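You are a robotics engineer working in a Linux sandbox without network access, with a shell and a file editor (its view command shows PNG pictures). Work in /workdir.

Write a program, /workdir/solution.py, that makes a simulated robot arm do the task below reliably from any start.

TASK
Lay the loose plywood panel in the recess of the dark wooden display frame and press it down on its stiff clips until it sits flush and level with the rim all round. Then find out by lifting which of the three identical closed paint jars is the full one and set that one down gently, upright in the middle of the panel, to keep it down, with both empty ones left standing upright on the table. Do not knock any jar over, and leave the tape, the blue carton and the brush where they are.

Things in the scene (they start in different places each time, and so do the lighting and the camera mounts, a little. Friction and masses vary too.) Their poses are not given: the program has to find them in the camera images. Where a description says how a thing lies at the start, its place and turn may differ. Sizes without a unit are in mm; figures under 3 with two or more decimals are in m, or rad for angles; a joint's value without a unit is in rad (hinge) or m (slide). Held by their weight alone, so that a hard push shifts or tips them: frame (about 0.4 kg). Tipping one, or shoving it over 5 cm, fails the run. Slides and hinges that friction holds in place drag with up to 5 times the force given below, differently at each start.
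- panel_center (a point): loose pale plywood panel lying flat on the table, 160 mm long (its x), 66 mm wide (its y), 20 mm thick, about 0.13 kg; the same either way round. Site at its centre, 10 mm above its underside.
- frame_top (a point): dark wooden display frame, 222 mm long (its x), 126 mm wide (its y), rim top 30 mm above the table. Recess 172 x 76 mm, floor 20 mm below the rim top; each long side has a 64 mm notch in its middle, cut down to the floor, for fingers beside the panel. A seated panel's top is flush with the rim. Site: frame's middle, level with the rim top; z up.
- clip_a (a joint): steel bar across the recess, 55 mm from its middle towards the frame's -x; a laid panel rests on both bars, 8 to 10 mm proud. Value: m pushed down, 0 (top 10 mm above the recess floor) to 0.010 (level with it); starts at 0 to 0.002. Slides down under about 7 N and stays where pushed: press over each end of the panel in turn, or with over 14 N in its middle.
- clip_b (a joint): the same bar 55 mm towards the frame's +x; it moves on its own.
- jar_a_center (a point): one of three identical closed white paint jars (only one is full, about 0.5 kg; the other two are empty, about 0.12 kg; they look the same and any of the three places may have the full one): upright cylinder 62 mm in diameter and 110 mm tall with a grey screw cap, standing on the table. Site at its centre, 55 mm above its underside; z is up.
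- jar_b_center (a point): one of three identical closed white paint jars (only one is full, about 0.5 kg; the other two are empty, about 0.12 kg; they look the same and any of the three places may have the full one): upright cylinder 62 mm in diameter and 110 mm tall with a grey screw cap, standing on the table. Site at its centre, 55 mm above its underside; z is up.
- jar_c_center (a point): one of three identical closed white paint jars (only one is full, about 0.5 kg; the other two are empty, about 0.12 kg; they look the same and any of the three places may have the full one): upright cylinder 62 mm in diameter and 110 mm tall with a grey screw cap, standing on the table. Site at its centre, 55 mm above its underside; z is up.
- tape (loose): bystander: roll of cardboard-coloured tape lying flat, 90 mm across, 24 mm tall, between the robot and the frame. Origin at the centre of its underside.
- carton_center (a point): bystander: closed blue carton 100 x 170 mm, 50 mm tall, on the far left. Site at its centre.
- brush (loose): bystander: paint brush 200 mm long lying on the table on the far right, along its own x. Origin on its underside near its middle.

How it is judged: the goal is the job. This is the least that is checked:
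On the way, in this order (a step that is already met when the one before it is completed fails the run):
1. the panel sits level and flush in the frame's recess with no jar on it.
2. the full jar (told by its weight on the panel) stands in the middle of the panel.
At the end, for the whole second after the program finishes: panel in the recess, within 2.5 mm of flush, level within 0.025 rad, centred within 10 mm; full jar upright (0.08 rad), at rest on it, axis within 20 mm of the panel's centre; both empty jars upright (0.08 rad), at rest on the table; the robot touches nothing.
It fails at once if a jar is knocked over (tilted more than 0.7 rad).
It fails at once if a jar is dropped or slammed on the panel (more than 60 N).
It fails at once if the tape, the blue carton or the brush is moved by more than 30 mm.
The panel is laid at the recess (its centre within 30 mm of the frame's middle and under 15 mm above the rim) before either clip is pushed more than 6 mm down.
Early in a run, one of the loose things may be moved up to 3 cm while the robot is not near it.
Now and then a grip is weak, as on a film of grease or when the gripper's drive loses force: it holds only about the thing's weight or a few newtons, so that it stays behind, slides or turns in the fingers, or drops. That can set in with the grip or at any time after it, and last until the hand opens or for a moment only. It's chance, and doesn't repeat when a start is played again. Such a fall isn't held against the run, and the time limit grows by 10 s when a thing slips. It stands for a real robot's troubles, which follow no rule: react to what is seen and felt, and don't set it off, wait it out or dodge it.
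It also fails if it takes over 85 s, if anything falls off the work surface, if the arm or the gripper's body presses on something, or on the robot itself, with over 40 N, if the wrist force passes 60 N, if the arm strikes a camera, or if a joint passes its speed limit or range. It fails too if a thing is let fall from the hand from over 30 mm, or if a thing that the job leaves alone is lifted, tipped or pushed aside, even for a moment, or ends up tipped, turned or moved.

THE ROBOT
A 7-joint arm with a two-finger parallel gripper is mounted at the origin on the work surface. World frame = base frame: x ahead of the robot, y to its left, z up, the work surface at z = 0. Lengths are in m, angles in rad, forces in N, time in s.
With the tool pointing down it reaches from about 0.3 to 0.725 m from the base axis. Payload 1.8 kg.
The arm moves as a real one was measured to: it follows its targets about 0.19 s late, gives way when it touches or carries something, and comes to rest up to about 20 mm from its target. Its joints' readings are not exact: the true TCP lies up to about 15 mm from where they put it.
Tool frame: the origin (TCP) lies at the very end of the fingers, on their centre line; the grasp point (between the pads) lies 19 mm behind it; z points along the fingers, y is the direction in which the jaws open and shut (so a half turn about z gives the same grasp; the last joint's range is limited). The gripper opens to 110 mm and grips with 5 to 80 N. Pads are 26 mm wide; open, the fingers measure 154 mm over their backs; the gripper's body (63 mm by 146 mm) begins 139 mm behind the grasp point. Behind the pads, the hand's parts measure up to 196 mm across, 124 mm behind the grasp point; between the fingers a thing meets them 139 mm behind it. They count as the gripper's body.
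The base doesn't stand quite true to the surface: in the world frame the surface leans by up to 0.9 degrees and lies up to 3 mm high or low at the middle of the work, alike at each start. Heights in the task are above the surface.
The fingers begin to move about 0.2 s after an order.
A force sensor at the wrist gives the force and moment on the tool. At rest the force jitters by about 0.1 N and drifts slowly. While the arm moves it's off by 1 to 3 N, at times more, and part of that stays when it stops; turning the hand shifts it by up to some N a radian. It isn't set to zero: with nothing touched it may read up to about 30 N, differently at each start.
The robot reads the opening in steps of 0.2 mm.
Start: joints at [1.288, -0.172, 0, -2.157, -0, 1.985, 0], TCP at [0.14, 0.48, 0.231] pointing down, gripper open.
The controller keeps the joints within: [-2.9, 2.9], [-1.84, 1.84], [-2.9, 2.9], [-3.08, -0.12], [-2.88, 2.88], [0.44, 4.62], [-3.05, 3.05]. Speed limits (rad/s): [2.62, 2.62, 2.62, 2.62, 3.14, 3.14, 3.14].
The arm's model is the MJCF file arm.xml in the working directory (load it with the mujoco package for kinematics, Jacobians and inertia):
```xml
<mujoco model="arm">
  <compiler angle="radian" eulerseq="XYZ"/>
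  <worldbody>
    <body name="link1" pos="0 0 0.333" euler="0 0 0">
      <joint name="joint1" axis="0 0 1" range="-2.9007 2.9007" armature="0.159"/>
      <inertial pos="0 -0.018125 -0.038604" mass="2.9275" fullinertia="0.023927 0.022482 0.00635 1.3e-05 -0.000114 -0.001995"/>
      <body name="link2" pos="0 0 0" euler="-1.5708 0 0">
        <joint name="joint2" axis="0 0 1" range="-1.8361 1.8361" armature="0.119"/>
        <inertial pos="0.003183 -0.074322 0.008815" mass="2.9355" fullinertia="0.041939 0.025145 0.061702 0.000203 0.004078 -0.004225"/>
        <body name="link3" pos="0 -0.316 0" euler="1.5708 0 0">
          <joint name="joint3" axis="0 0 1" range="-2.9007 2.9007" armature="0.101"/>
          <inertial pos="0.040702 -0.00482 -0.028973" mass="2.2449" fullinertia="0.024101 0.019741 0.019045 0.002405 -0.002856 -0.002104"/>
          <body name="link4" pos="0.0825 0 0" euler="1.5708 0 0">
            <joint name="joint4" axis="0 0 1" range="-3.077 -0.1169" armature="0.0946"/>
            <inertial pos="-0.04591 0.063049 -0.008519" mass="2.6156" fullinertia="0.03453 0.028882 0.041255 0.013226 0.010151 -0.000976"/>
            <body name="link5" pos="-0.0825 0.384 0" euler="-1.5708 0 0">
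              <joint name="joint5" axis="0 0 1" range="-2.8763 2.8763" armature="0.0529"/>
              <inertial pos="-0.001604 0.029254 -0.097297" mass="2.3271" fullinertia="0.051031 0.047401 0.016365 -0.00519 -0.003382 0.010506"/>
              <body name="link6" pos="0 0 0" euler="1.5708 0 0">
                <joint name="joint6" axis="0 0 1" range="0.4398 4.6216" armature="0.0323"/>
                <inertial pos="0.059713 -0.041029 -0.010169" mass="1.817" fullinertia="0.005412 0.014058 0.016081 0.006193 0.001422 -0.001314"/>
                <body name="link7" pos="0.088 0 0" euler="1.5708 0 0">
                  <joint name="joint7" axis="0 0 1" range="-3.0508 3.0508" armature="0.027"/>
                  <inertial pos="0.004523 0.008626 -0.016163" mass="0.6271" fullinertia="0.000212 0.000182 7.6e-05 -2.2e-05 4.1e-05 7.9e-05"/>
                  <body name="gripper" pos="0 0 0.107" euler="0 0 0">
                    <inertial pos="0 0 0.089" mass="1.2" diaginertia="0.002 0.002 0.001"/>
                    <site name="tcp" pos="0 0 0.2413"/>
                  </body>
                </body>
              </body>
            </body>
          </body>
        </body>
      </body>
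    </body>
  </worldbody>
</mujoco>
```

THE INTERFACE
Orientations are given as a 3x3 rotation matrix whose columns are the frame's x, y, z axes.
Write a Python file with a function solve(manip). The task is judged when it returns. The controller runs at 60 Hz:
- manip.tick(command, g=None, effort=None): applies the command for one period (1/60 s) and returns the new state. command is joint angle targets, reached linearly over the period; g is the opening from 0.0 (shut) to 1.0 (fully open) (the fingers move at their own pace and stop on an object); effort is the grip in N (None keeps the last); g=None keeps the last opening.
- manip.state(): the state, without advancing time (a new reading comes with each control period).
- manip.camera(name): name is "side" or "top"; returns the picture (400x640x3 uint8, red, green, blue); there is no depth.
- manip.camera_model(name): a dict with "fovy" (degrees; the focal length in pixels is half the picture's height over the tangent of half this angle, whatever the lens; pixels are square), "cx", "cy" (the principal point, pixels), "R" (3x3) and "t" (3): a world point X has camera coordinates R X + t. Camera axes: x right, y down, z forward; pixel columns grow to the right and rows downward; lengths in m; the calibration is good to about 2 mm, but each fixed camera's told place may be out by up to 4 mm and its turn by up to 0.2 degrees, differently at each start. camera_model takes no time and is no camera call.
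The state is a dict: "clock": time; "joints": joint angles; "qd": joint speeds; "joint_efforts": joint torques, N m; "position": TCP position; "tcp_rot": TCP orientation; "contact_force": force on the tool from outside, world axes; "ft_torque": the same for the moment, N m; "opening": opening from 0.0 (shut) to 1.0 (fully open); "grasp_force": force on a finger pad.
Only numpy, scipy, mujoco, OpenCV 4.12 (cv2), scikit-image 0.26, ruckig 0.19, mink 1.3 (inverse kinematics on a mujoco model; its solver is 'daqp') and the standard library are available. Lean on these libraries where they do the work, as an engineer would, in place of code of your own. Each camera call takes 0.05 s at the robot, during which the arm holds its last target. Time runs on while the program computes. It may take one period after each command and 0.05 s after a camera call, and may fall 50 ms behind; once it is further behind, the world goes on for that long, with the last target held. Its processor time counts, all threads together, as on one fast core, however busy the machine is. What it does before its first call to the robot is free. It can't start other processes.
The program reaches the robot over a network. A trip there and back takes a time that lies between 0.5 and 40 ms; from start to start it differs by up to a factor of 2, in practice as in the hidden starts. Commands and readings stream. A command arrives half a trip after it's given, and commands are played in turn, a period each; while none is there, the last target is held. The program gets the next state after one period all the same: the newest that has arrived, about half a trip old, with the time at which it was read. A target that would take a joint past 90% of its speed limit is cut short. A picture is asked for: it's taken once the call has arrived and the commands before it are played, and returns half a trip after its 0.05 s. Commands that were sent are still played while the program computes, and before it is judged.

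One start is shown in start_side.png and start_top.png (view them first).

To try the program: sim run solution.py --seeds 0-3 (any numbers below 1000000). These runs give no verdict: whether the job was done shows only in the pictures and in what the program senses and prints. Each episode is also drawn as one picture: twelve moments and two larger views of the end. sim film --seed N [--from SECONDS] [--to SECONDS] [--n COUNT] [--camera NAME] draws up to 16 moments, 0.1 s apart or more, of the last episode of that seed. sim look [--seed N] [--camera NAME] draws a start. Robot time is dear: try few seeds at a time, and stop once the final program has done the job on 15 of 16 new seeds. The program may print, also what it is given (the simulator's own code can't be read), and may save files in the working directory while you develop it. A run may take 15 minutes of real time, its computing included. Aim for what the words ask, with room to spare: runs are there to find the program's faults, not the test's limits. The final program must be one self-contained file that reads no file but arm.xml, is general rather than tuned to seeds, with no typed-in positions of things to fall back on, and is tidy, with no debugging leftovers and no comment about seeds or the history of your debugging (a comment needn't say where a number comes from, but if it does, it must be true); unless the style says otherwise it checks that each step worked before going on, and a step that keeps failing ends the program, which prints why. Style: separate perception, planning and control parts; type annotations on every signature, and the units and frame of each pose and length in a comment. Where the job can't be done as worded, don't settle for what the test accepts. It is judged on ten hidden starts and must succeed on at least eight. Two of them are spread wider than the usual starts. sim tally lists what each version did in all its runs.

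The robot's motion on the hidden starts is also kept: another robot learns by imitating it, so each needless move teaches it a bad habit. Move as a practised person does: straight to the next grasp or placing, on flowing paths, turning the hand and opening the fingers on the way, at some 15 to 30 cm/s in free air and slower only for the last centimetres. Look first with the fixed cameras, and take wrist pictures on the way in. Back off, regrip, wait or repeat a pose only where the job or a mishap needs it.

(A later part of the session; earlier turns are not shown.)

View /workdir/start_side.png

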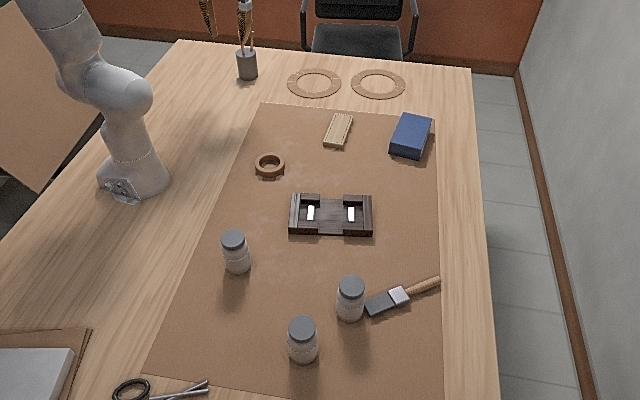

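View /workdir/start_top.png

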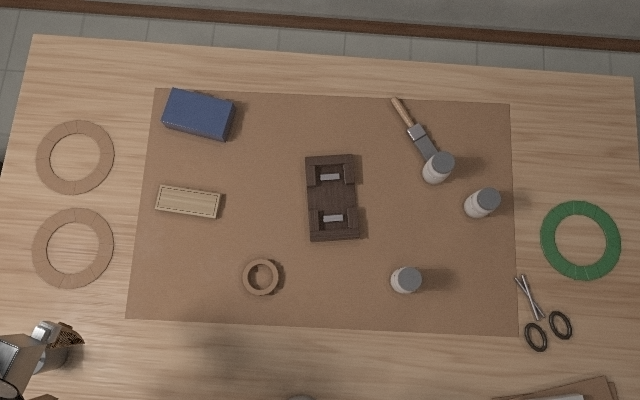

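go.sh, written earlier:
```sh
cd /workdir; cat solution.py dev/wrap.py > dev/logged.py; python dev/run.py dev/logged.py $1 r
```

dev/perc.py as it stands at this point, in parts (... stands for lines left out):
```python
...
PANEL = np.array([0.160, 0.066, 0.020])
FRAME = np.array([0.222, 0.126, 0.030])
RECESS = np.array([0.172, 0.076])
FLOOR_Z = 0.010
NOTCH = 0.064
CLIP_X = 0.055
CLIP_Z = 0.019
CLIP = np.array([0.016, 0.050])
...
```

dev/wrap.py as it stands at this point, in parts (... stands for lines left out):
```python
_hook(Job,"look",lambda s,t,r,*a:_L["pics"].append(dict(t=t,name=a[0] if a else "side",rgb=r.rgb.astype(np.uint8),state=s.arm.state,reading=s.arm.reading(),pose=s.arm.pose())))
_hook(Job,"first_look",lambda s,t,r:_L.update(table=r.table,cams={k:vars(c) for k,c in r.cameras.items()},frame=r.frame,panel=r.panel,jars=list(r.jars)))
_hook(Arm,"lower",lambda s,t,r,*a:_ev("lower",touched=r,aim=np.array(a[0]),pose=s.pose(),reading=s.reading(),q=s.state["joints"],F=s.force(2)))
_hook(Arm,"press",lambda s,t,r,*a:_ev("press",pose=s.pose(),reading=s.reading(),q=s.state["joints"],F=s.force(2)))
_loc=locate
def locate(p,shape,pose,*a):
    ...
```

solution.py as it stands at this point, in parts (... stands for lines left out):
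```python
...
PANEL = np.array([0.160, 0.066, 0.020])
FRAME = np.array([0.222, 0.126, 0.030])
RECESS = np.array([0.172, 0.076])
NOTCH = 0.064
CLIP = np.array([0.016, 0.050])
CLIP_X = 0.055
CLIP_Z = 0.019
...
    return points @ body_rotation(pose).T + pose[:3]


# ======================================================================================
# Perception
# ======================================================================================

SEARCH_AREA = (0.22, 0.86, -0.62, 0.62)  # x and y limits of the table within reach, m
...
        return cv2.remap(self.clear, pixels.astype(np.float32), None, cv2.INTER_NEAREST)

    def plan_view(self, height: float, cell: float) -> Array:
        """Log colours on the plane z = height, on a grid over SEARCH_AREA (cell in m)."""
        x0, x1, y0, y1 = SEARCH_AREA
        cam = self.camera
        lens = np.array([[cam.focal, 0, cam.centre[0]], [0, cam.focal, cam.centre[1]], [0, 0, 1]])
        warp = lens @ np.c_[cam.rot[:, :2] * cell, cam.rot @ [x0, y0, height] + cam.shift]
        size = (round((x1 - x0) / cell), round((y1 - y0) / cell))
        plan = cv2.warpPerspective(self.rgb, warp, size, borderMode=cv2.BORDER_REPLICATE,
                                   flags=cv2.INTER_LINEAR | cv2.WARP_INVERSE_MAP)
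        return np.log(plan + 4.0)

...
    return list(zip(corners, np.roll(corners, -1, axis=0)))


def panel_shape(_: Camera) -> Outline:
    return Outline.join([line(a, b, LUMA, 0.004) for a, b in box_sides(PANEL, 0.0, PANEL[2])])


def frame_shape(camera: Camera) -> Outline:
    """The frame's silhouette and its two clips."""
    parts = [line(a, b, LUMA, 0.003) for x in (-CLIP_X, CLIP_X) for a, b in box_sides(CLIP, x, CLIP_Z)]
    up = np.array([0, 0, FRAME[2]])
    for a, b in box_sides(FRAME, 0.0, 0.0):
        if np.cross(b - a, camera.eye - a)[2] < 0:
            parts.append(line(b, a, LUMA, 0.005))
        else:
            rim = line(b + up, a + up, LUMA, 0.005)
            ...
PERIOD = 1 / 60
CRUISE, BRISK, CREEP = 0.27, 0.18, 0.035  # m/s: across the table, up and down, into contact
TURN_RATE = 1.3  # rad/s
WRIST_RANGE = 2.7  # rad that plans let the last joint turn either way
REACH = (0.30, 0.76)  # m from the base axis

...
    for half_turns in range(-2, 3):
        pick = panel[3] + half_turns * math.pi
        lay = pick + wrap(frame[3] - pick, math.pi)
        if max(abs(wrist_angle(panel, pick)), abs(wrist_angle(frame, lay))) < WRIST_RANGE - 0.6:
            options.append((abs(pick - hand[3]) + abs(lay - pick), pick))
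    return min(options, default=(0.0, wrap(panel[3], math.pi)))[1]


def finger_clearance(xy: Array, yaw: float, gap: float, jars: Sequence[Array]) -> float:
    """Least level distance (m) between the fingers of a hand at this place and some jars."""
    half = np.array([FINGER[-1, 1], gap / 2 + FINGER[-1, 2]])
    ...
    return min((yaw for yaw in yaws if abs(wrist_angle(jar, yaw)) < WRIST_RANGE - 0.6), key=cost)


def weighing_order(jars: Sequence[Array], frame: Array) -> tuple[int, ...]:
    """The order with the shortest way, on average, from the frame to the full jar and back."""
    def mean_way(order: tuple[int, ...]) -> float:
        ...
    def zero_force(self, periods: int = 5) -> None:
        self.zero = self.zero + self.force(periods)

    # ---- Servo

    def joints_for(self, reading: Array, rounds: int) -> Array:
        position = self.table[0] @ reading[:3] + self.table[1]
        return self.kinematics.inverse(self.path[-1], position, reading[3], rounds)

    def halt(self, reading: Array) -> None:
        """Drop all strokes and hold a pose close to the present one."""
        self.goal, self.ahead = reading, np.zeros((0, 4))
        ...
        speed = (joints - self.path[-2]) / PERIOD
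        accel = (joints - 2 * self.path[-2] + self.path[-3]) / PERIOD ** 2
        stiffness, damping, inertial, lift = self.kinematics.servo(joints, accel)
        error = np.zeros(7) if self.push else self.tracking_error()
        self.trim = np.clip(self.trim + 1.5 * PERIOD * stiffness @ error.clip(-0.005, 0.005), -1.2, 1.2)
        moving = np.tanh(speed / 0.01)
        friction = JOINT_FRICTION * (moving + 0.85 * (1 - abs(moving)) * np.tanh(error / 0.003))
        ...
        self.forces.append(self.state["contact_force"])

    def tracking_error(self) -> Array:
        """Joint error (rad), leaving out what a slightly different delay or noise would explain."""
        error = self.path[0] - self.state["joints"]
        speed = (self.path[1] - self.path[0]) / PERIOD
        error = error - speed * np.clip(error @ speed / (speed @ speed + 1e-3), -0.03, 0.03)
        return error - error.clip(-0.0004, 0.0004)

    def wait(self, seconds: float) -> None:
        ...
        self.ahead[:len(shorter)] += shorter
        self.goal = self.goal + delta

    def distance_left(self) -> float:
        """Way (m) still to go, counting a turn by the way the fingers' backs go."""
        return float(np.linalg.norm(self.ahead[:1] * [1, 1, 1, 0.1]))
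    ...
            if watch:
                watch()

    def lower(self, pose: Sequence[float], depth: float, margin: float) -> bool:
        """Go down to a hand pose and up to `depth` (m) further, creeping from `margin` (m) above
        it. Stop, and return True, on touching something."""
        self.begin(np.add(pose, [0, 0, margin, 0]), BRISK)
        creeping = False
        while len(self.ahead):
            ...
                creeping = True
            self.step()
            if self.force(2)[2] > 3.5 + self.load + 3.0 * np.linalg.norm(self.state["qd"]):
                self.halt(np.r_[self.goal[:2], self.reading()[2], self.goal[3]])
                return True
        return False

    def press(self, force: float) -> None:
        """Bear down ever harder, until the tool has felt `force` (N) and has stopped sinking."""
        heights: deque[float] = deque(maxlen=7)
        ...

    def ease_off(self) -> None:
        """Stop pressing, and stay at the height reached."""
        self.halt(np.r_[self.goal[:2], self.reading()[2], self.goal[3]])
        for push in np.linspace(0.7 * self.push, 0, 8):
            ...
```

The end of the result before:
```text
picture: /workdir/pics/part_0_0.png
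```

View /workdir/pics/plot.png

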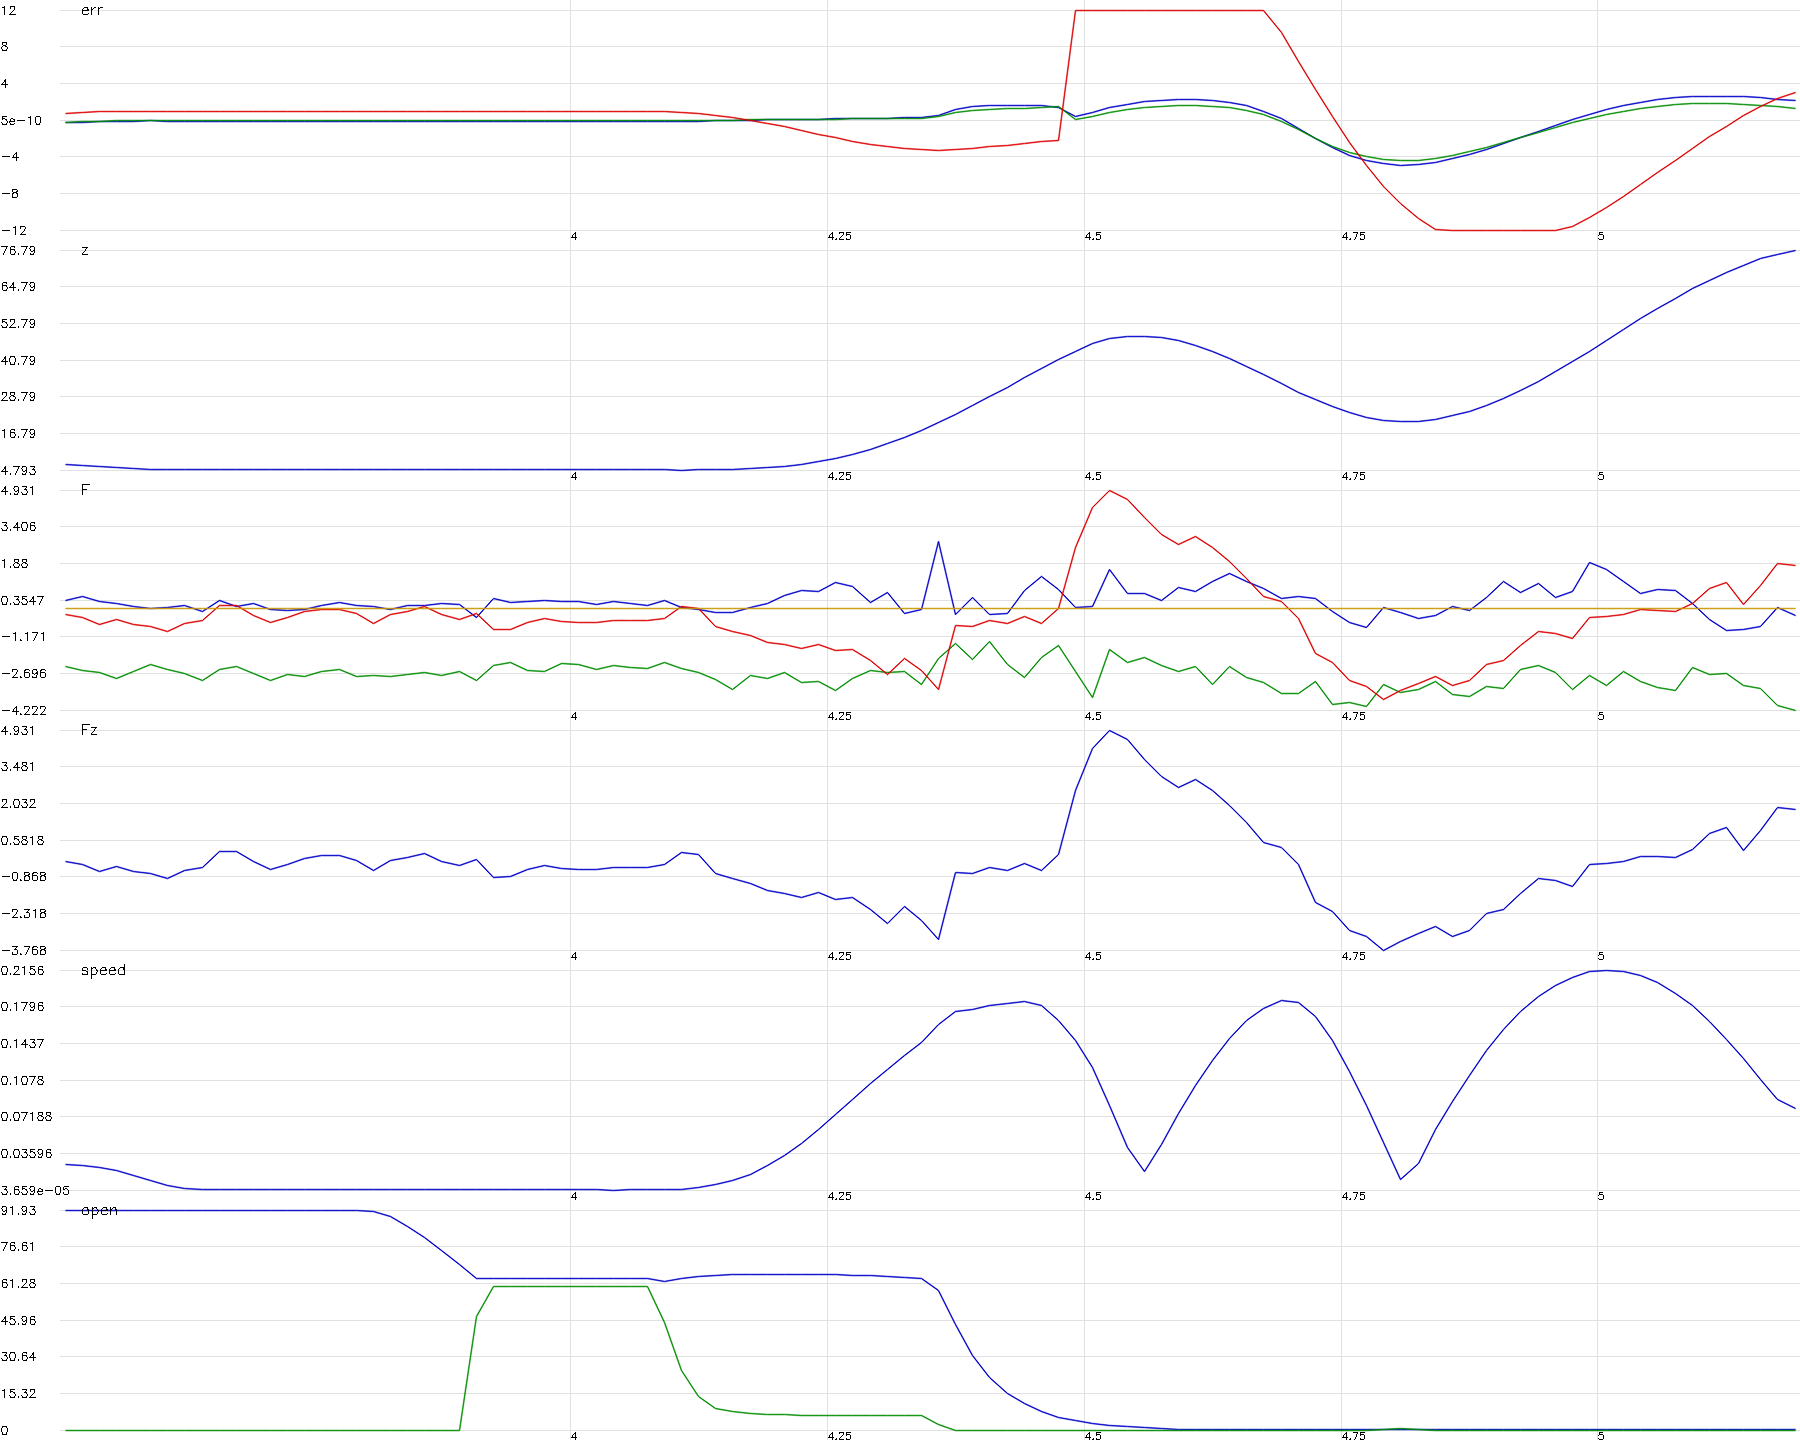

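```bash
cd /workdir; python - <<'E'
s=open("solution.py").read()
def rep(a,b):
    global s
    assert s.count(a)==1,(s.count(a),a); s=s.replace(a,b)
rep("NOTCH = 0.064\n","FLOOR_Z = 0.010\nNOTCH = 0.064\n")
rep("""borderMode=cv2.BORDER_REPLICATE,
                                   flags""","""borderValue=(128, 128, 128),
                                   flags""")
rep('''on a grid over SEARCH_AREA (cell in m)."""''','''on a grid over SEARCH_AREA (cell in m).
        What the picture does not cover is grey."""''')
rep('''def frame_shape(''','''def raised_panel_shape(camera: Camera) -> Outline:
    """Over the dark frame, the lower edges of the sides that face the camera show as well."""
    lower = [line(a, b, LUMA, 0.004) for a, b in box_sides(PANEL, 0.0, 0.0) if faces(a, b, camera)]
    return Outline.join([panel_shape(camera)] + lower)


def frame_shape(''')
rep('''def panel_shape(''','''def faces(a: Array, b: Array, camera: Camera) -> bool:
    """Whether the upright face through one of those sides is turned towards the camera."""
    return bool(np.cross(b - a, camera.eye - a)[2] < 0)


def panel_shape(''')
rep("        if np.cross(b - a, camera.eye - a)[2] < 0:\n","        if faces(a, b, camera):\n")
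a=s.index("def finger_clearance"); b=s.index("def weighing_order")
s=s[:a]+'''def clearance(xy: Array, yaw: float, size: Sequence[float], jars: Sequence[Array]) -> float:
    """Least level distance (m) between some jars and a rectangle at this place and yaw."""
    offsets = [(jar[:2] - xy[:2]) @ rot_z(yaw)[:2, :2] for jar in jars]
    return min(float(np.linalg.norm(np.maximum(abs(offset) - np.array(size[:2]) / 2, 0)))
               for offset in offsets) - JAR_RADIUS


def panel_passes_jars(start: Array, goal: Array, jars: Sequence[Array]) -> bool:
    """Whether a held panel can go straight between two hand poses below the jars' tops."""
    return all(clearance(pose, pose[3], PANEL, jars) > 0.015 for pose in np.linspace(start, goal, 15))


def jar_grasp_yaw(hand_yaw: float, jar: Array, gap: float, others: Sequence[Array]) -> float:
    """The yaw nearest the present one that keeps the fingers well clear of the other jars."""
    fingers = (2 * FINGER[-1, 1], gap + 2 * FINGER[-1, 2])

    def cost(yaw: float) -> float:
        return abs(yaw - hand_yaw) + 150 * max(0.022 - clearance(jar, yaw, fingers, others), 0)

    yaws = hand_yaw + np.linspace(-math.pi, math.pi, 73)
    return min((yaw for yaw in yaws if abs(wrist_angle(jar, yaw)) < WRIST_RANGE), key=cost)


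'''+s[b:]
rep("WRIST_RANGE = 2.7","WRIST_RANGE = 2.1")
rep("< WRIST_RANGE - 0.6:","< WRIST_RANGE:")
rep("        error = np.zeros(7) if self.push else self.tracking_error()\n","        error = self.tracking_error()\n")
rep('''        """Joint error (rad), leaving out what a slightly different delay or noise would explain."""
        error = self.path[0] - self.state["joints"]
        speed = (self.path[1] - self.path[0]) / PERIOD
        error = error - speed * np.clip(error @ speed / (speed @ speed + 1e-3), -0.03, 0.03)
''','''        """Joint error (rad), leaving out what a slightly different delay or noise would explain,
        and the height while pressing."""
        wanted = self.joints_for(self.goal_at_present_height(), 2) if self.push else self.path[0]
        error = wanted - self.state["joints"]
        speed = (self.path[1] - self.path[0]) / PERIOD
        error = error - speed * np.clip(error @ speed / (speed @ speed + 1e-3), -0.03, 0.03)
''')
s=s.replace("self.halt(np.r_[self.goal[:2], self.reading()[2], self.goal[3]])","self.halt(self.goal_at_present_height())")
rep('''    def halt(self''','''    def goal_at_present_height(self) -> Array:
        return np.r_[self.goal[:2], self.reading()[2], self.goal[3]]

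    def halt(self''')
rep('''    def distance_left(''','''    def brake(self) -> None:
        """Give up the strokes under way and come to rest quickly but smoothly."""
        if len(self.ahead) > 1:
            way = np.linspace(1, 0, 10).cumsum()[:, None] * (self.ahead[1] - self.ahead[0])
            self.goal = self.goal + self.ahead[0] - way[0] + way[-1]
            self.ahead = way - way[-1]
        self.wait((len(self.ahead) + SERVO_DELAY) * PERIOD)

    def distance_left(''')
a=s.index("    def press(self"); b=s.index("# ======================================================================================\n# The job")
s=s[:a]+'''    def press(self, force: float) -> tuple[float, float]:
        """From a touch, bear down until the tool feels `force` (N) and has stopped sinking, then
        ease off. Return the TCP's height (m) at the touch and under the full force."""
        heights = [self.pose()[2]]
        for _ in range(round(4.0 / PERIOD)):
            short = force + 2.0 - self.force(2)[2]
            self.push = float(np.clip(self.push + np.clip(5.0 * short, -50, 50) * PERIOD, 8.0, force + 25))
            self.step()
            heights.append(self.pose()[2])
            if short < 3.0 and np.ptp(heights[-7:]) < 0.0005:
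                break
        self.halt(self.goal_at_present_height())
        for push in np.linspace(0.7 * self.push, 0, 8):
            self.push = push
            self.step()
        return heights[0], heights[-1]


'''+s[b:]
a=s.index("TRIES = 4")
s=s[:a]+'''TRIES = 5
PANEL_GAP, JAR_GAP, PRESS_GAP = 0.086, 0.090, 0.010  # m between the open fingers
PANEL_GRIP, JAR_GRIP = 70.0, 45.0  # N
PANEL_WEIGHT, EMPTY_WEIGHT, FULL_WEIGHT = 1.3, 1.2, 4.9  # N
DIVIDING_WEIGHT = (EMPTY_WEIGHT + FULL_WEIGHT) / 2
PANEL_TIP_Z, JAR_TIP_Z = 0.004, 0.042  # m from a thing's underside up to the tips that grasp it
PANEL_CARRY_Z, JAR_CARRY_Z = 0.065, 0.048  # m, height of a carried thing's underside
JAR_CARRY_SPEED = 0.22  # m/s
PANEL_HOVER = 0.055  # m from the panel's underside up to the TCP when it is last looked at
OVER_JARS_Z = 0.145  # m, TCP height that clears the jars
WEIGHING_LIFT = 0.020  # m
PRESS_X = 0.060  # m from the frame's middle to where an end of the panel is pressed
PRESS_FORCE = 44.0  # N, enough for the stiffest single clip
CLIP_TRAVEL = (0.0068, 0.0118)  # m by which a laid panel's middle sinks if both clips go down
NUDGE = 0.036  # m within which to look for a thing that may have been moved


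class Job:
    """The task's steps, each with its check, and the ways back from a mishap."""

    def __init__(self, manip: Any, kinematics: Kinematics) -> None:
        self.manip = manip
        self.scene = self.first_look()
        self.arm = Arm(manip, kinematics, self.scene.table)
        self.home = self.arm.pose()
        self.panel_laid = False
        self.tip = 0.0  # m from the held thing's underside up to the fingertips
        self.jar_in_hand: Optional[int] = None
        self.is_full: dict[int, bool] = {}  # by jar, once it has been weighed

    def run(self) -> None:
        self.attempt("seat the panel", self.seat_panel, self.recover_panel)
        self.attempt("stand the full jar on the panel", self.weigh_down_panel, self.recover_jars)

    def attempt(self, name: str, step: Callable[[], None], recover: Callable[[], None]) -> None:
        for earlier_tries in range(TRIES):
            try:
                if earlier_tries:
                    recover()
                return step()
            except Mishap as mishap:
                print(f"trying to {name}: {mishap}")
        self.let_go()
        raise Failure(f"could not {name} in {TRIES} tries")

    # ---- Looking

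    def first_look(self) -> Scene:
        for _ in range(TRIES):
            shots = {name: self.manip.camera(name) for name in ("top", "side")}
            try:
                return survey(*(Picture(Camera.from_model(self.manip.camera_model(name), len(rgb)), rgb)
                                for name, rgb in shots.items()))
            except Mishap as mishap:
                print(f"looking over the table: {mishap}")
        raise Failure("could not make out the scene")

    def look(self, name: str) -> Picture:
        picture = Picture(self.scene.cameras[name], self.manip.camera(name))
        self.arm.state = self.manip.state()
        return picture

    def look_past_hand(self) -> Picture:
        """A side picture with the hand masked out. A hand at rest is first located in it."""
        arm = self.arm
        picture = self.look("side")
        if np.linalg.norm(arm.state["qd"]) < 0.03 and not len(arm.ahead):
            hand = np.r_[arm.pose(), 0, 0]
            fit = locate([picture], partial(finger_shape, arm.gap), hand, SLIDES, 0.010)
            if fit.support > 0.6:
                arm.note_sighting(picture.camera.eye, fit.value[:3])
        hand = np.r_[arm.pose(), 0, 0]
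        return picture.without([placed(hand, solid) for solid in hand_solids(arm.gap)])

    def pause_and_look(self) -> Picture:
        self.arm.wait(0.04)
        picture = self.look_past_hand()
        self.arm.step()
        self.arm.zero_force(2)
        return picture

    def behind_jars(self, picture: Picture, pose: Array) -> Picture:
        """The picture without the jars that stand nearer the camera than a body pose."""
        eye = picture.camera.eye[:2]
        return picture.without([jar_solid(jar) for jar in self.scene.jars
                                if math.dist(jar[:2], eye) < math.dist(pose[:2], eye) - 0.02])

    def track(self, picture: Picture, shape: Shape, pose: Array, spread: Array) -> Fit:
        """Find a thing again, even if it was moved a little."""
        picture = self.behind_jars(picture, pose)
        fit = locate([picture], shape, pose, spread, NUDGE)
        if fit.support < 0.6 and spread[3]:
            fit = locate([picture], shape, pose, spread, NUDGE, (0.0, -0.1, 0.1, -0.2, 0.2))
        return fit

    def track_frame(self, picture: Picture) -> None:
        fit = self.track(picture, frame_shape, self.scene.frame, SLIDES_AND_TURNS)
        if fit.support > 0.55:
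            self.scene.frame = fit.value

    def track_jar(self, picture: Picture, k: int) -> bool:
        fit = self.track(picture, jar_shape, self.scene.jars[k], SLIDES)
        if fit.support > 0.6:
            self.scene.jars[k] = fit.value
        return fit.support > 0.6

    def track_standing_jars(self, picture: Picture) -> None:
        for k in range(len(self.scene.jars)):
            if k != self.jar_in_hand:
                self.track_jar(picture, k)

    # ---- Holding

    def grasp(self, width: float, effort: float) -> None:
        """Shut the fingers on a thing of this width (m)."""
        arm = self.arm
        arm.set_gap(0.0, effort)
        arm.wait(0.2)
        arm.zero_force(8)
        for _ in range(round(0.6 / PERIOD)):
            arm.step()
            if arm.state["grasp_force"] > 0.8 * effort:
                break
        arm.wait(0.05)
        if abs(arm.gap - width) > 0.009:
            raise Mishap(f"the fingers shut to {1000 * arm.gap:.0f} mm, not {1000 * width:.0f} mm")

    def check_held(self, width: float) -> None:
        if self.arm.gap < width - 0.012:
            raise Mishap("it slipped out of the fingers")

    def check_carried(self) -> None:
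        """The full jar's weight must stay on the wrist."""
        self.check_held(2 * JAR_RADIUS)
        weak = self.arm.state["grasp_force"] < 0.5 * JAR_GRIP
        if self.arm.force(8)[2] > (0.5 if weak else 0.7) * self.arm.load:
            raise Mishap("the jar slid down in the fingers")

    def start_release(self, gap: float) -> None:
        self.arm.load = 0.0
        self.arm.set_gap(gap)
        self.arm.step()

    def finish_release(self) -> None:
        arm = self.arm
        for _ in range(round(0.6 / PERIOD)):
            if arm.gap > arm.opening * MAX_GAP - 0.012 and arm.state["grasp_force"] < 1.0:
                return
            arm.step()

    def release(self, gap: float) -> None:
        self.start_release(gap)
        self.finish_release()

    def let_go(self) -> None:
        """After a mishap: stop, put down whatever is held where it is, and open the fingers."""
        arm = self.arm
        arm.brake()
        if arm.opening == 0.0 and arm.gap > 0.012:
            here = arm.target()
            if arm.load and arm.force(3)[2] < arm.load + 2.0:
                arm.lower([*here[:2], min(self.tip, here[2]), here[3]], 0.003, 0.0, 2 * CREEP)
            self.release(min(arm.gap + 0.026, MAX_GAP))
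        arm.load = 0.0

    def rise(self, height: float, within: float = 0.0) -> None:
        """Go straight up to a TCP height (m); return when it is within a distance (m)."""
        self.arm.begin_by([0, 0, max(height - self.arm.target()[2], 0.0), 0], BRISK)
        self.arm.run(within)

    def line_up(self, pose: Array) -> None:
        """Shift over a hand pose; the end of the shift merges with the descent that follows."""
        self.arm.begin([*pose[:2], self.arm.target()[2], pose[3]], BRISK)
        self.arm.run(0.006)

    def stand_aside(self) -> list[Picture]:
        """Take the arm out of the cameras' way and return the top and side pictures."""
        self.rise(OVER_JARS_Z + FRAME[2], 0.03)
        self.arm.begin(self.home, CRUISE)
        self.arm.run()
        return [self.look("top"), self.look("side")]

    # ---- The panel

    def seat_panel(self) -> None:
        if not self.panel_laid:
            self.pick_panel()
            self.carry_panel()
            self.lay_panel()
            if self.press_middle():
                return
            print("pressing the middle did not seat the panel for certain: pressing its ends")
        self.press_ends()

    def pick_panel(self) -> None:
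        arm, scene = self.arm, self.scene
        yaw = panel_grasp_yaw(arm.pose(), scene.panel, scene.frame)
        hover = np.r_[scene.panel[:2], scene.panel[2] + PANEL_HOVER, yaw]
        arm.set_gap(PANEL_GAP)
        if math.dist(arm.pose()[:2], hover[:2]) > 0.06:
            arm.begin(hover + [0, 0, 0.04, 0], CRUISE)
            arm.run(0.07)
        arm.begin(hover, BRISK)
        arm.run(0.003)
        picture = self.look_past_hand()
        fit = self.track(picture, panel_shape, scene.panel, SLIDES_AND_TURNS)
        if fit.support < 0.5:
            raise Mishap("the panel is not where it was")
        scene.panel = fit.value
        self.track_frame(picture)
        grasp = np.r_[scene.panel[:3] + [0, 0, PANEL_TIP_Z], yaw + wrap(scene.panel[3] - yaw, math.pi)]
        self.line_up(grasp)
        if arm.lower(grasp, 0.0, 0.006):
            if arm.pose()[2] > scene.panel[2] + PANEL[2] - 0.006:
                raise Mishap("a finger landed on top of something")
            arm.begin_by([0, 0, 0.003, 0], CREEP)
        self.grasp(PANEL[1], PANEL_GRIP)
        self.tip = arm.pose()[2] - scene.panel[2]
        arm.load = PANEL_WEIGHT

    def carry_panel(self) -> None:
        """Bring the grasped panel to just above the frame's rim."""
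        arm, scene = self.arm, self.scene
        watch = partial(self.check_held, PANEL[1])
        hand = arm.pose()
        yaw = hand[3] + wrap(scene.frame[3] - hand[3], math.pi)
        hover = np.r_[scene.frame[:2], FRAME[2] + 0.014 + self.tip, yaw]
        low = panel_passes_jars(hand, hover, scene.jars)
        lift = max((PANEL_CARRY_Z if low else OVER_JARS_Z) - scene.panel[2], 0.03)
        arm.begin_by([0, 0, lift, 0], BRISK)
        arm.run(0.6 * lift if low else 0.03, watch)
        arm.begin([*hover[:2], hand[2] + lift, yaw], CRUISE)
        arm.run(0.04, watch)
        arm.begin(hover, BRISK)
        arm.run(watch=watch)

    def lay_panel(self) -> None:
        """Compare the held panel with the frame in one picture and lower it onto the clips."""
        arm, scene = self.arm, self.scene
        for _ in range(2):
            picture = self.pause_and_look()
            hand = arm.pose()
            held = np.r_[hand - [0, 0, self.tip, 0], 0, 0]
            fit = locate([self.behind_jars(picture, held)], raised_panel_shape, held, SWINGS_IN_HAND, 0.016)
            if fit.support < 0.5:
                raise Mishap("the panel has shifted in the fingers")
            self.track_frame(picture.without([panel_solid(fit.value)]))
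            miss = scene.frame - fit.value
            laid = hand + [miss[0], miss[1], CLIP_Z - held[2], wrap(miss[3], math.pi)]
            self.line_up(laid)
            arm.lower(laid, 0.006, 0.008)
            self.check_held(PANEL[1])
            if arm.pose()[2] - laid[2] < 0.006:
                return
            print("the panel caught on the rim")
            self.rise(arm.target()[2] + 0.008)
        raise Mishap("the panel does not go into the recess")

    def press_middle(self) -> bool:
        """Press the laid panel down while still holding it, and let go. True if it is seated."""
        arm = self.arm
        seated = False
        if arm.force(2)[2] > arm.load + 2.0:
            touch, bottom = arm.press(PRESS_FORCE)
            print(f"pressed in its middle, the panel sank {1000 * (touch - bottom):.1f} mm")
            seated = CLIP_TRAVEL[0] < touch - bottom < CLIP_TRAVEL[1]
        self.start_release(PANEL[1] + 0.016)
        self.panel_laid = True
        seated = seated and self.looks_seated()
        self.finish_release()
        return seated

    def press_ends(self) -> None:
        """Press over one clip and then over the other with the fingertips. While the second end
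        is up, the first meets the recess floor early, so that one is pressed home last."""
        arm, scene = self.arm, self.scene
        yaw = arm.pose()[3] + wrap(scene.frame[3] - arm.pose()[3], math.pi)
        proud = CLIP_Z + PANEL[2]
        next_stop = scene.jars[weighing_order(scene.jars, scene.frame)[0]]
        near, far = sorted((placed(scene.frame, np.array([x, 0, 0])) for x in (-PRESS_X, PRESS_X)),
                           key=partial(math.dist, next_stop[:3]))
        for end, top in ((near, proud), (far, proud), (near, FRAME[2] + 0.003)):
            self.rise(proud + 0.016, 0.014)
            arm.set_gap(PRESS_GAP)
            arm.begin([*end[:2], arm.target()[2], yaw], CRUISE)
            arm.run(0.012)
            if arm.gap > PRESS_GAP + 0.035:
                arm.wait(0.1)
            if not arm.lower([*end[:2], top, yaw], 0.016, 0.005) or arm.pose()[2] > proud + 0.007:
                raise Mishap("the panel is not lying in the recess")
            bottom = arm.press(PRESS_FORCE)[1]
            if bottom > FRAME[2] + 0.006:
                raise Mishap(f"an end of the panel stays {1000 * (bottom - FRAME[2]):.0f} mm proud")
        if not self.looks_seated():
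            raise Mishap("the panel does not look level")

    def looks_seated(self) -> bool:
        """Whether the panel is seen level in the recess. The picture serves for the jars too."""
        scene = self.scene
        picture = self.look_past_hand()
        self.track_standing_jars(picture)
        seated = scene.frame + [0, 0, FLOOR_Z, 0, 0, 0]
        fit = locate([self.behind_jars(picture, seated)], panel_shape, seated, SLIDES_AND_TURNS, 0.008)
        offset = (fit.value - seated)[:3] @ body_rotation(seated)
        scene.panel = fit.value
        return bool(fit.support > 0.5 and np.all(abs(offset[:2]) < (RECESS - PANEL[:2]) / 2 + 0.004))

    def recover_panel(self) -> None:
        """Let go and find the panel again: from where the hand is, if it stayed behind."""
        arm, scene = self.arm, self.scene
        self.let_go()
        self.panel_laid = False
        if not scene.panel[2] and math.dist(arm.pose()[:2], scene.panel[:2]) < 0.15:
            self.rise(PANEL_HOVER)
            fit = self.track(self.pause_and_look(), panel_shape, scene.panel, SLIDES_AND_TURNS)
            if fit.support > 0.75:
                scene.panel = fit.value
                return
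        top, side = self.stand_aside()
        rough = find_panel(top).value
        fit = locate([top, self.behind_jars(side, rough)], panel_shape, rough, TUMBLES, 0.024)
        if fit.support < 0.5:
            raise Mishap("the panel is not in sight")
        scene.panel = fit.value
        if scene.panel[2] < 0.004:
            scene.panel[[2, 4, 5]] = 0.0
        self.track_frame(side.without([panel_solid(scene.panel)]))
        corners = (panel_solid(scene.panel)[:4] - scene.frame[:3]) @ body_rotation(scene.frame)
        self.panel_laid = bool(np.all(abs(corners) < [*(RECESS / 2 + 0.002), CLIP_Z + 0.006]))
        if self.panel_laid:
            arm.set_gap(PRESS_GAP)
            arm.begin([*scene.frame[:2], OVER_JARS_Z, wrap(scene.frame[3], math.pi)], CRUISE)
            arm.run(0.02)

    # ---- The jars

    def weigh_down_panel(self) -> None:
        order = weighing_order(self.scene.jars, self.scene.frame)
        for k in [k for k in order if self.is_full.get(k)] or [k for k in order if k not in self.is_full]:
            self.pick_jar(k)
            if self.weigh_jar(k):
                return self.place_jar(k)
            self.put_back_jar(k)
        self.is_full.clear()
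        raise Mishap("no jar felt full")

    def pick_jar(self, k: int) -> None:
        arm, jars = self.arm, self.scene.jars
        hand = arm.pose()
        yaw = jar_grasp_yaw(hand[3], jars[k], JAR_GAP, jars[:k] + jars[k + 1:])
        if math.dist(hand[:2], jars[k][:2]) > 0.012 or arm.gap < 2 * JAR_RADIUS + 0.01:
            height = OVER_JARS_Z + max(jar[2] for jar in jars)
            room = min(math.dist(hand[:2], jar[:2]) for jar in jars) - JAR_RADIUS - 0.09
            self.rise(height, 0.036 + float(np.clip(0.7 * room, 0.0, 0.06)))
            arm.set_gap(JAR_GAP)
            arm.begin([*jars[k][:2], height, yaw], CRUISE)
            arm.run(0.035)
        else:
            self.line_up(np.r_[jars[k][:3], yaw])
        arm.begin([*jars[k][:2], jars[k][2] + JAR_TIP_Z, yaw], BRISK)
        arm.run()
        self.grasp(2 * JAR_RADIUS, JAR_GRIP)
        self.tip, self.jar_in_hand = JAR_TIP_Z, k

    def weigh_jar(self, k: int) -> bool:
        """Lift the grasped jar a little and feel its weight. True if it is the full one."""
        arm = self.arm
        arm.load = DIVIDING_WEIGHT
        arm.begin_by([0, 0, WEIGHING_LIFT, 0], BRISK)
        arm.run(watch=partial(self.check_held, 2 * JAR_RADIUS))
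        arm.wait(0.08)
        picture = self.look_past_hand()
        self.track_standing_jars(picture)
        arm.wait(0.17)
        weight = float(-arm.force(10)[2])
        arm.load = max(weight, 0.5)
        arm.zero_force(10)
        print(f"jar {k + 1} pulls with {weight:.1f} N")
        lifted = self.scene.jars[k] + [0, 0, WEIGHING_LIFT, 0, 0, 0]
        fit = locate([self.behind_jars(picture, lifted)], jar_shape, lifted, RISES, 0.016)
        stayed = fit.support > 0.6 and fit.value[2] < lifted[2] - 0.012
        if stayed or arm.state["grasp_force"] < 0.5 * JAR_GRIP:
            raise Mishap("the grip on the jar is too weak to weigh it")
        if weight > DIVIDING_WEIGHT:
            self.is_full[k] = True
        return weight > DIVIDING_WEIGHT

    def put_back_jar(self, k: int) -> None:
        """Meeting the table at the height of the grasp proves that the jar did hang in the air."""
        arm = self.arm
        spot = arm.target() - [0, 0, WEIGHING_LIFT, 0]
        slid = not arm.lower(spot, 0.008, 0.005) or arm.pose()[2] - spot[2] > 0.012
        self.release(JAR_GAP)
        self.jar_in_hand = None
        if slid:
            raise Mishap("the jar slid in the fingers while it was weighed")
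        self.is_full[k] = False

    def place_jar(self, k: int) -> None:
        """Carry the lifted jar low, round the others if it can be done, and stand it on the panel."""
        arm, scene = self.arm, self.scene
        hand = arm.pose()
        spot = np.r_[scene.panel[:2], FRAME[2] + self.tip, hand[3]]
        bow = carry_bow(hand, spot, scene.jars[:k] + scene.jars[k + 1:])
        height = (JAR_CARRY_Z if bow is not None else JAR_HEIGHT + 0.02) + self.tip
        arm.begin_by([0, 0, max(height - hand[2], 0.0), 0], BRISK)
        arm.run(0.022, self.check_carried)
        arm.begin([*spot[:2], arm.target()[2], spot[3]], JAR_CARRY_SPEED, bow)
        arm.run(0.012, self.check_carried)
        if not arm.lower(spot, 0.008, 0.007):
            print("the jar slid in the fingers as it was set down")
        self.release(JAR_GAP)
        self.jar_in_hand = None
        scene.jars[k] = np.r_[spot[:2], FRAME[2], 0, 0, 0]
        self.rise(FRAME[2] + OVER_JARS_Z)
        if not self.track_jar(self.pause_and_look(), k):
            raise Mishap("the jar is not to be seen on the panel")
        miss = math.dist(scene.jars[k][:2], spot[:2])
        if miss > 0.012:
            raise Mishap(f"the jar stands {1000 * miss:.0f} mm from the panel's middle")
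        print(f"done: the full jar stands {1000 * miss:.0f} mm from the panel's middle")

    def recover_jars(self) -> None:
        """Let go and find the jars again: from where the hand is, unless one is out of sight."""
        arm, scene = self.arm, self.scene
        self.let_go()
        if self.jar_in_hand is not None:
            scene.jars[self.jar_in_hand] = self.standing_at(arm.pose())
            self.jar_in_hand = None
        picture = self.pause_and_look()
        if all([self.track_jar(picture, k) for k in range(3)]):
            return
        self.rise(OVER_JARS_Z + max(jar[2] for jar in scene.jars))
        picture = self.pause_and_look()
        if all([self.track_jar(picture, k) for k in range(3)]):
            return
        pictures = self.stand_aside()
        found = [locate(pictures, jar_shape, self.standing_at(jar), SLIDES, 0.016).value
                 for jar in find_jars(pictures)]
        if len(found) < 3:
            raise Mishap("fewer than three jars are standing upright")
        scene.jars = list(min(itertools.permutations(found),
                              key=lambda jars: np.linalg.norm(np.subtract(jars, scene.jars), axis=1).sum()))

    def standing_at(self, xy: Array) -> Array:
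        """Body pose of a jar at this place: on the frame if it is over it, or else on the table."""
        offset = (xy[:2] - self.scene.frame[:2]) @ body_rotation(self.scene.frame)[:2, :2]
        return np.r_[xy[:2], FRAME[2] * np.all(abs(offset) < FRAME[:2] / 2), 0, 0, 0]


def solve(manip: Any) -> None:
    try:
        Job(manip, Kinematics()).run()
    except Failure as failure:
        print(f"giving up: {failure}")
'''
rep('''    # ---- Servo
''','''    def note_sighting(self, eye: Array, seen: Array) -> None:
        """A camera at `eye` saw the TCP in line with the point `seen` (m)."""
        position = self.pose()[:3]
        across = np.cross(position - eye, [0, 0, 1])
        directions = np.array([v / np.linalg.norm(v) for v in (across, np.cross(position - eye, across))])
        self.calibration.update(self.state["joints"], directions, directions @ (seen - position),
                                np.array([0.001, 0.002]))

    # ---- Servo
''')
rep("margin: float) -> bool:","margin: float, speed: float = BRISK) -> bool:")
rep("self.begin(np.add(pose, [0, 0, margin, 0]), BRISK)","self.begin(np.add(pose, [0, 0, margin, 0]), speed)")
open("solution.py","w").write(s)
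w=open("dev/wrap.py").read()
w=w.replace('_ev("press",pose','_ev("press",r=r,pose')
open("dev/wrap.py","w").write(w)
E
rm data/r_*; bash dev/go.sh 4-11
```

```text
seed 4: ran (16.02 s, 0.25 s of it while the program computed)
  peaks (forces smoothed over 0.04 s; joint_speed as a share of its limit): {'wrist_N': 43.96, 'joint_speed': 0.29}
  printed:
    pressed in its middle, the panel sank 7.7 mm
    jar 2 pulls with 5.0 N
    done: the full jar stands 1 mm from the panel's middle
seed 5: ran (27.77 s, 0.25 s of it while the program computed)
  peaks (forces smoothed over 0.04 s; joint_speed as a share of its limit): {'wrist_N': 43.77, 'joint_speed': 0.23}
  printed:
    pressed in its middle, the panel sank 9.0 mm
    jar 1 pulls with 1.4 N
    jar 2 pulls with 1.3 N
    jar 3 pulls with 5.9 N
    done: the full jar stands 0 mm from the panel's middle
seed 6: ran (42.23 s, 0.38 s of it while the program computed)
  peaks (forces smoothed over 0.04 s; joint_speed as a share of its limit): {'wrist_N': 43.34, 'joint_speed': 0.41}
  printed:
    pressed in its middle, the panel sank 8.4 mm
    jar 3 pulls with 1.4 N
    trying to stand the full jar on the panel: the jar slid in the fingers while it was weighed
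    jar 3 pulls with 1.3 N
    jar 2 pulls with 1.2 N
    trying to stand the full jar on the panel: the grip on the jar is too weak to weigh it
    jar 2 pulls with 1.2 N
    jar 1 pulls with 5.0 N
    done: the full jar stands 3 mm from the panel's middle
seed 7: ran (22.78 s, 0.25 s of it while the program computed)
  peaks (forces smoothed over 0.04 s; joint_speed as a share of its limit): {'wrist_N': 43.96, 'joint_speed': 0.3}
  printed:
    pressed in its middle, the panel sank 8.2 mm
    jar 1 pulls with 1.2 N
    jar 3 pulls with 5.0 N
    done: the full jar stands 2 mm from the panel's middle
seed 8: ran (21.26 s, 0.2 s of it while the program computed)
  peaks (forces smoothed over 0.04 s; joint_speed as a share of its limit): {'wrist_N': 42.67, 'joint_speed': 0.28}
  printed:
    pressed in its middle, the panel sank 9.1 mm
    jar 1 pulls with 1.5 N
    jar 2 pulls with 4.8 N
    done: the full jar stands 3 mm from the panel's middle
seed 9: ran (27.44 s, 0.22 s of it while the program computed)
  peaks (forces smoothed over 0.04 s; joint_speed as a share of its limit): {'wrist_N': 44.6, 'joint_speed': 0.35}
  printed:
    pressed in its middle, the panel sank 7.7 mm
    jar 2 pulls with 1.2 N
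    jar 3 pulls with 2.0 N
    jar 1 pulls with 4.9 N
    done: the full jar stands 2 mm from the panel's middle
seed 10: ran (41.7 s, 0.38 s of it while the program computed)
  peaks (forces smoothed over 0.04 s; joint_speed as a share of its limit): {'wrist_N': 45.51, 'joint_speed': 0.38}
  printed:
    the panel caught on the rim
    the panel caught on the rim
    trying to seat the panel: the panel does not go into the recess
    jar 2 pulls with 1.1 N
    jar 1 pulls with 1.7 N
    jar 3 pulls with 5.1 N
    done: the full jar stands 0 mm from the panel's middle
seed 11: ran (16.77 s, 0.22 s of it while the program computed)
  peaks (forces smoothed over 0.04 s; joint_speed as a share of its limit): {'wrist_N': 43.99, 'joint_speed': 0.32}
  printed:
    pressed in its middle, the panel sank 8.3 mm
    jar 1 pulls with 5.0 N
    done: the full jar stands 1 mm from the panel's middle
seed 4 drawn, picture: /workdir/pics/film_48_4.png
seed 5 drawn, picture: /workdir/pics/film_48_5.png
seed 6 drawn, picture: /workdir/pics/film_48_6.png
seed 7 drawn, picture: /workdir/pics/film_48_7.png
seed 8 drawn, picture: /workdir/pics/film_48_8.png
seed 9 drawn, picture: /workdir/pics/film_48_9.png
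seed 10 drawn, picture: /workdir/pics/film_48_10.png
seed 11 drawn, picture: /workdir/pics/film_48_11.png
8 run
```

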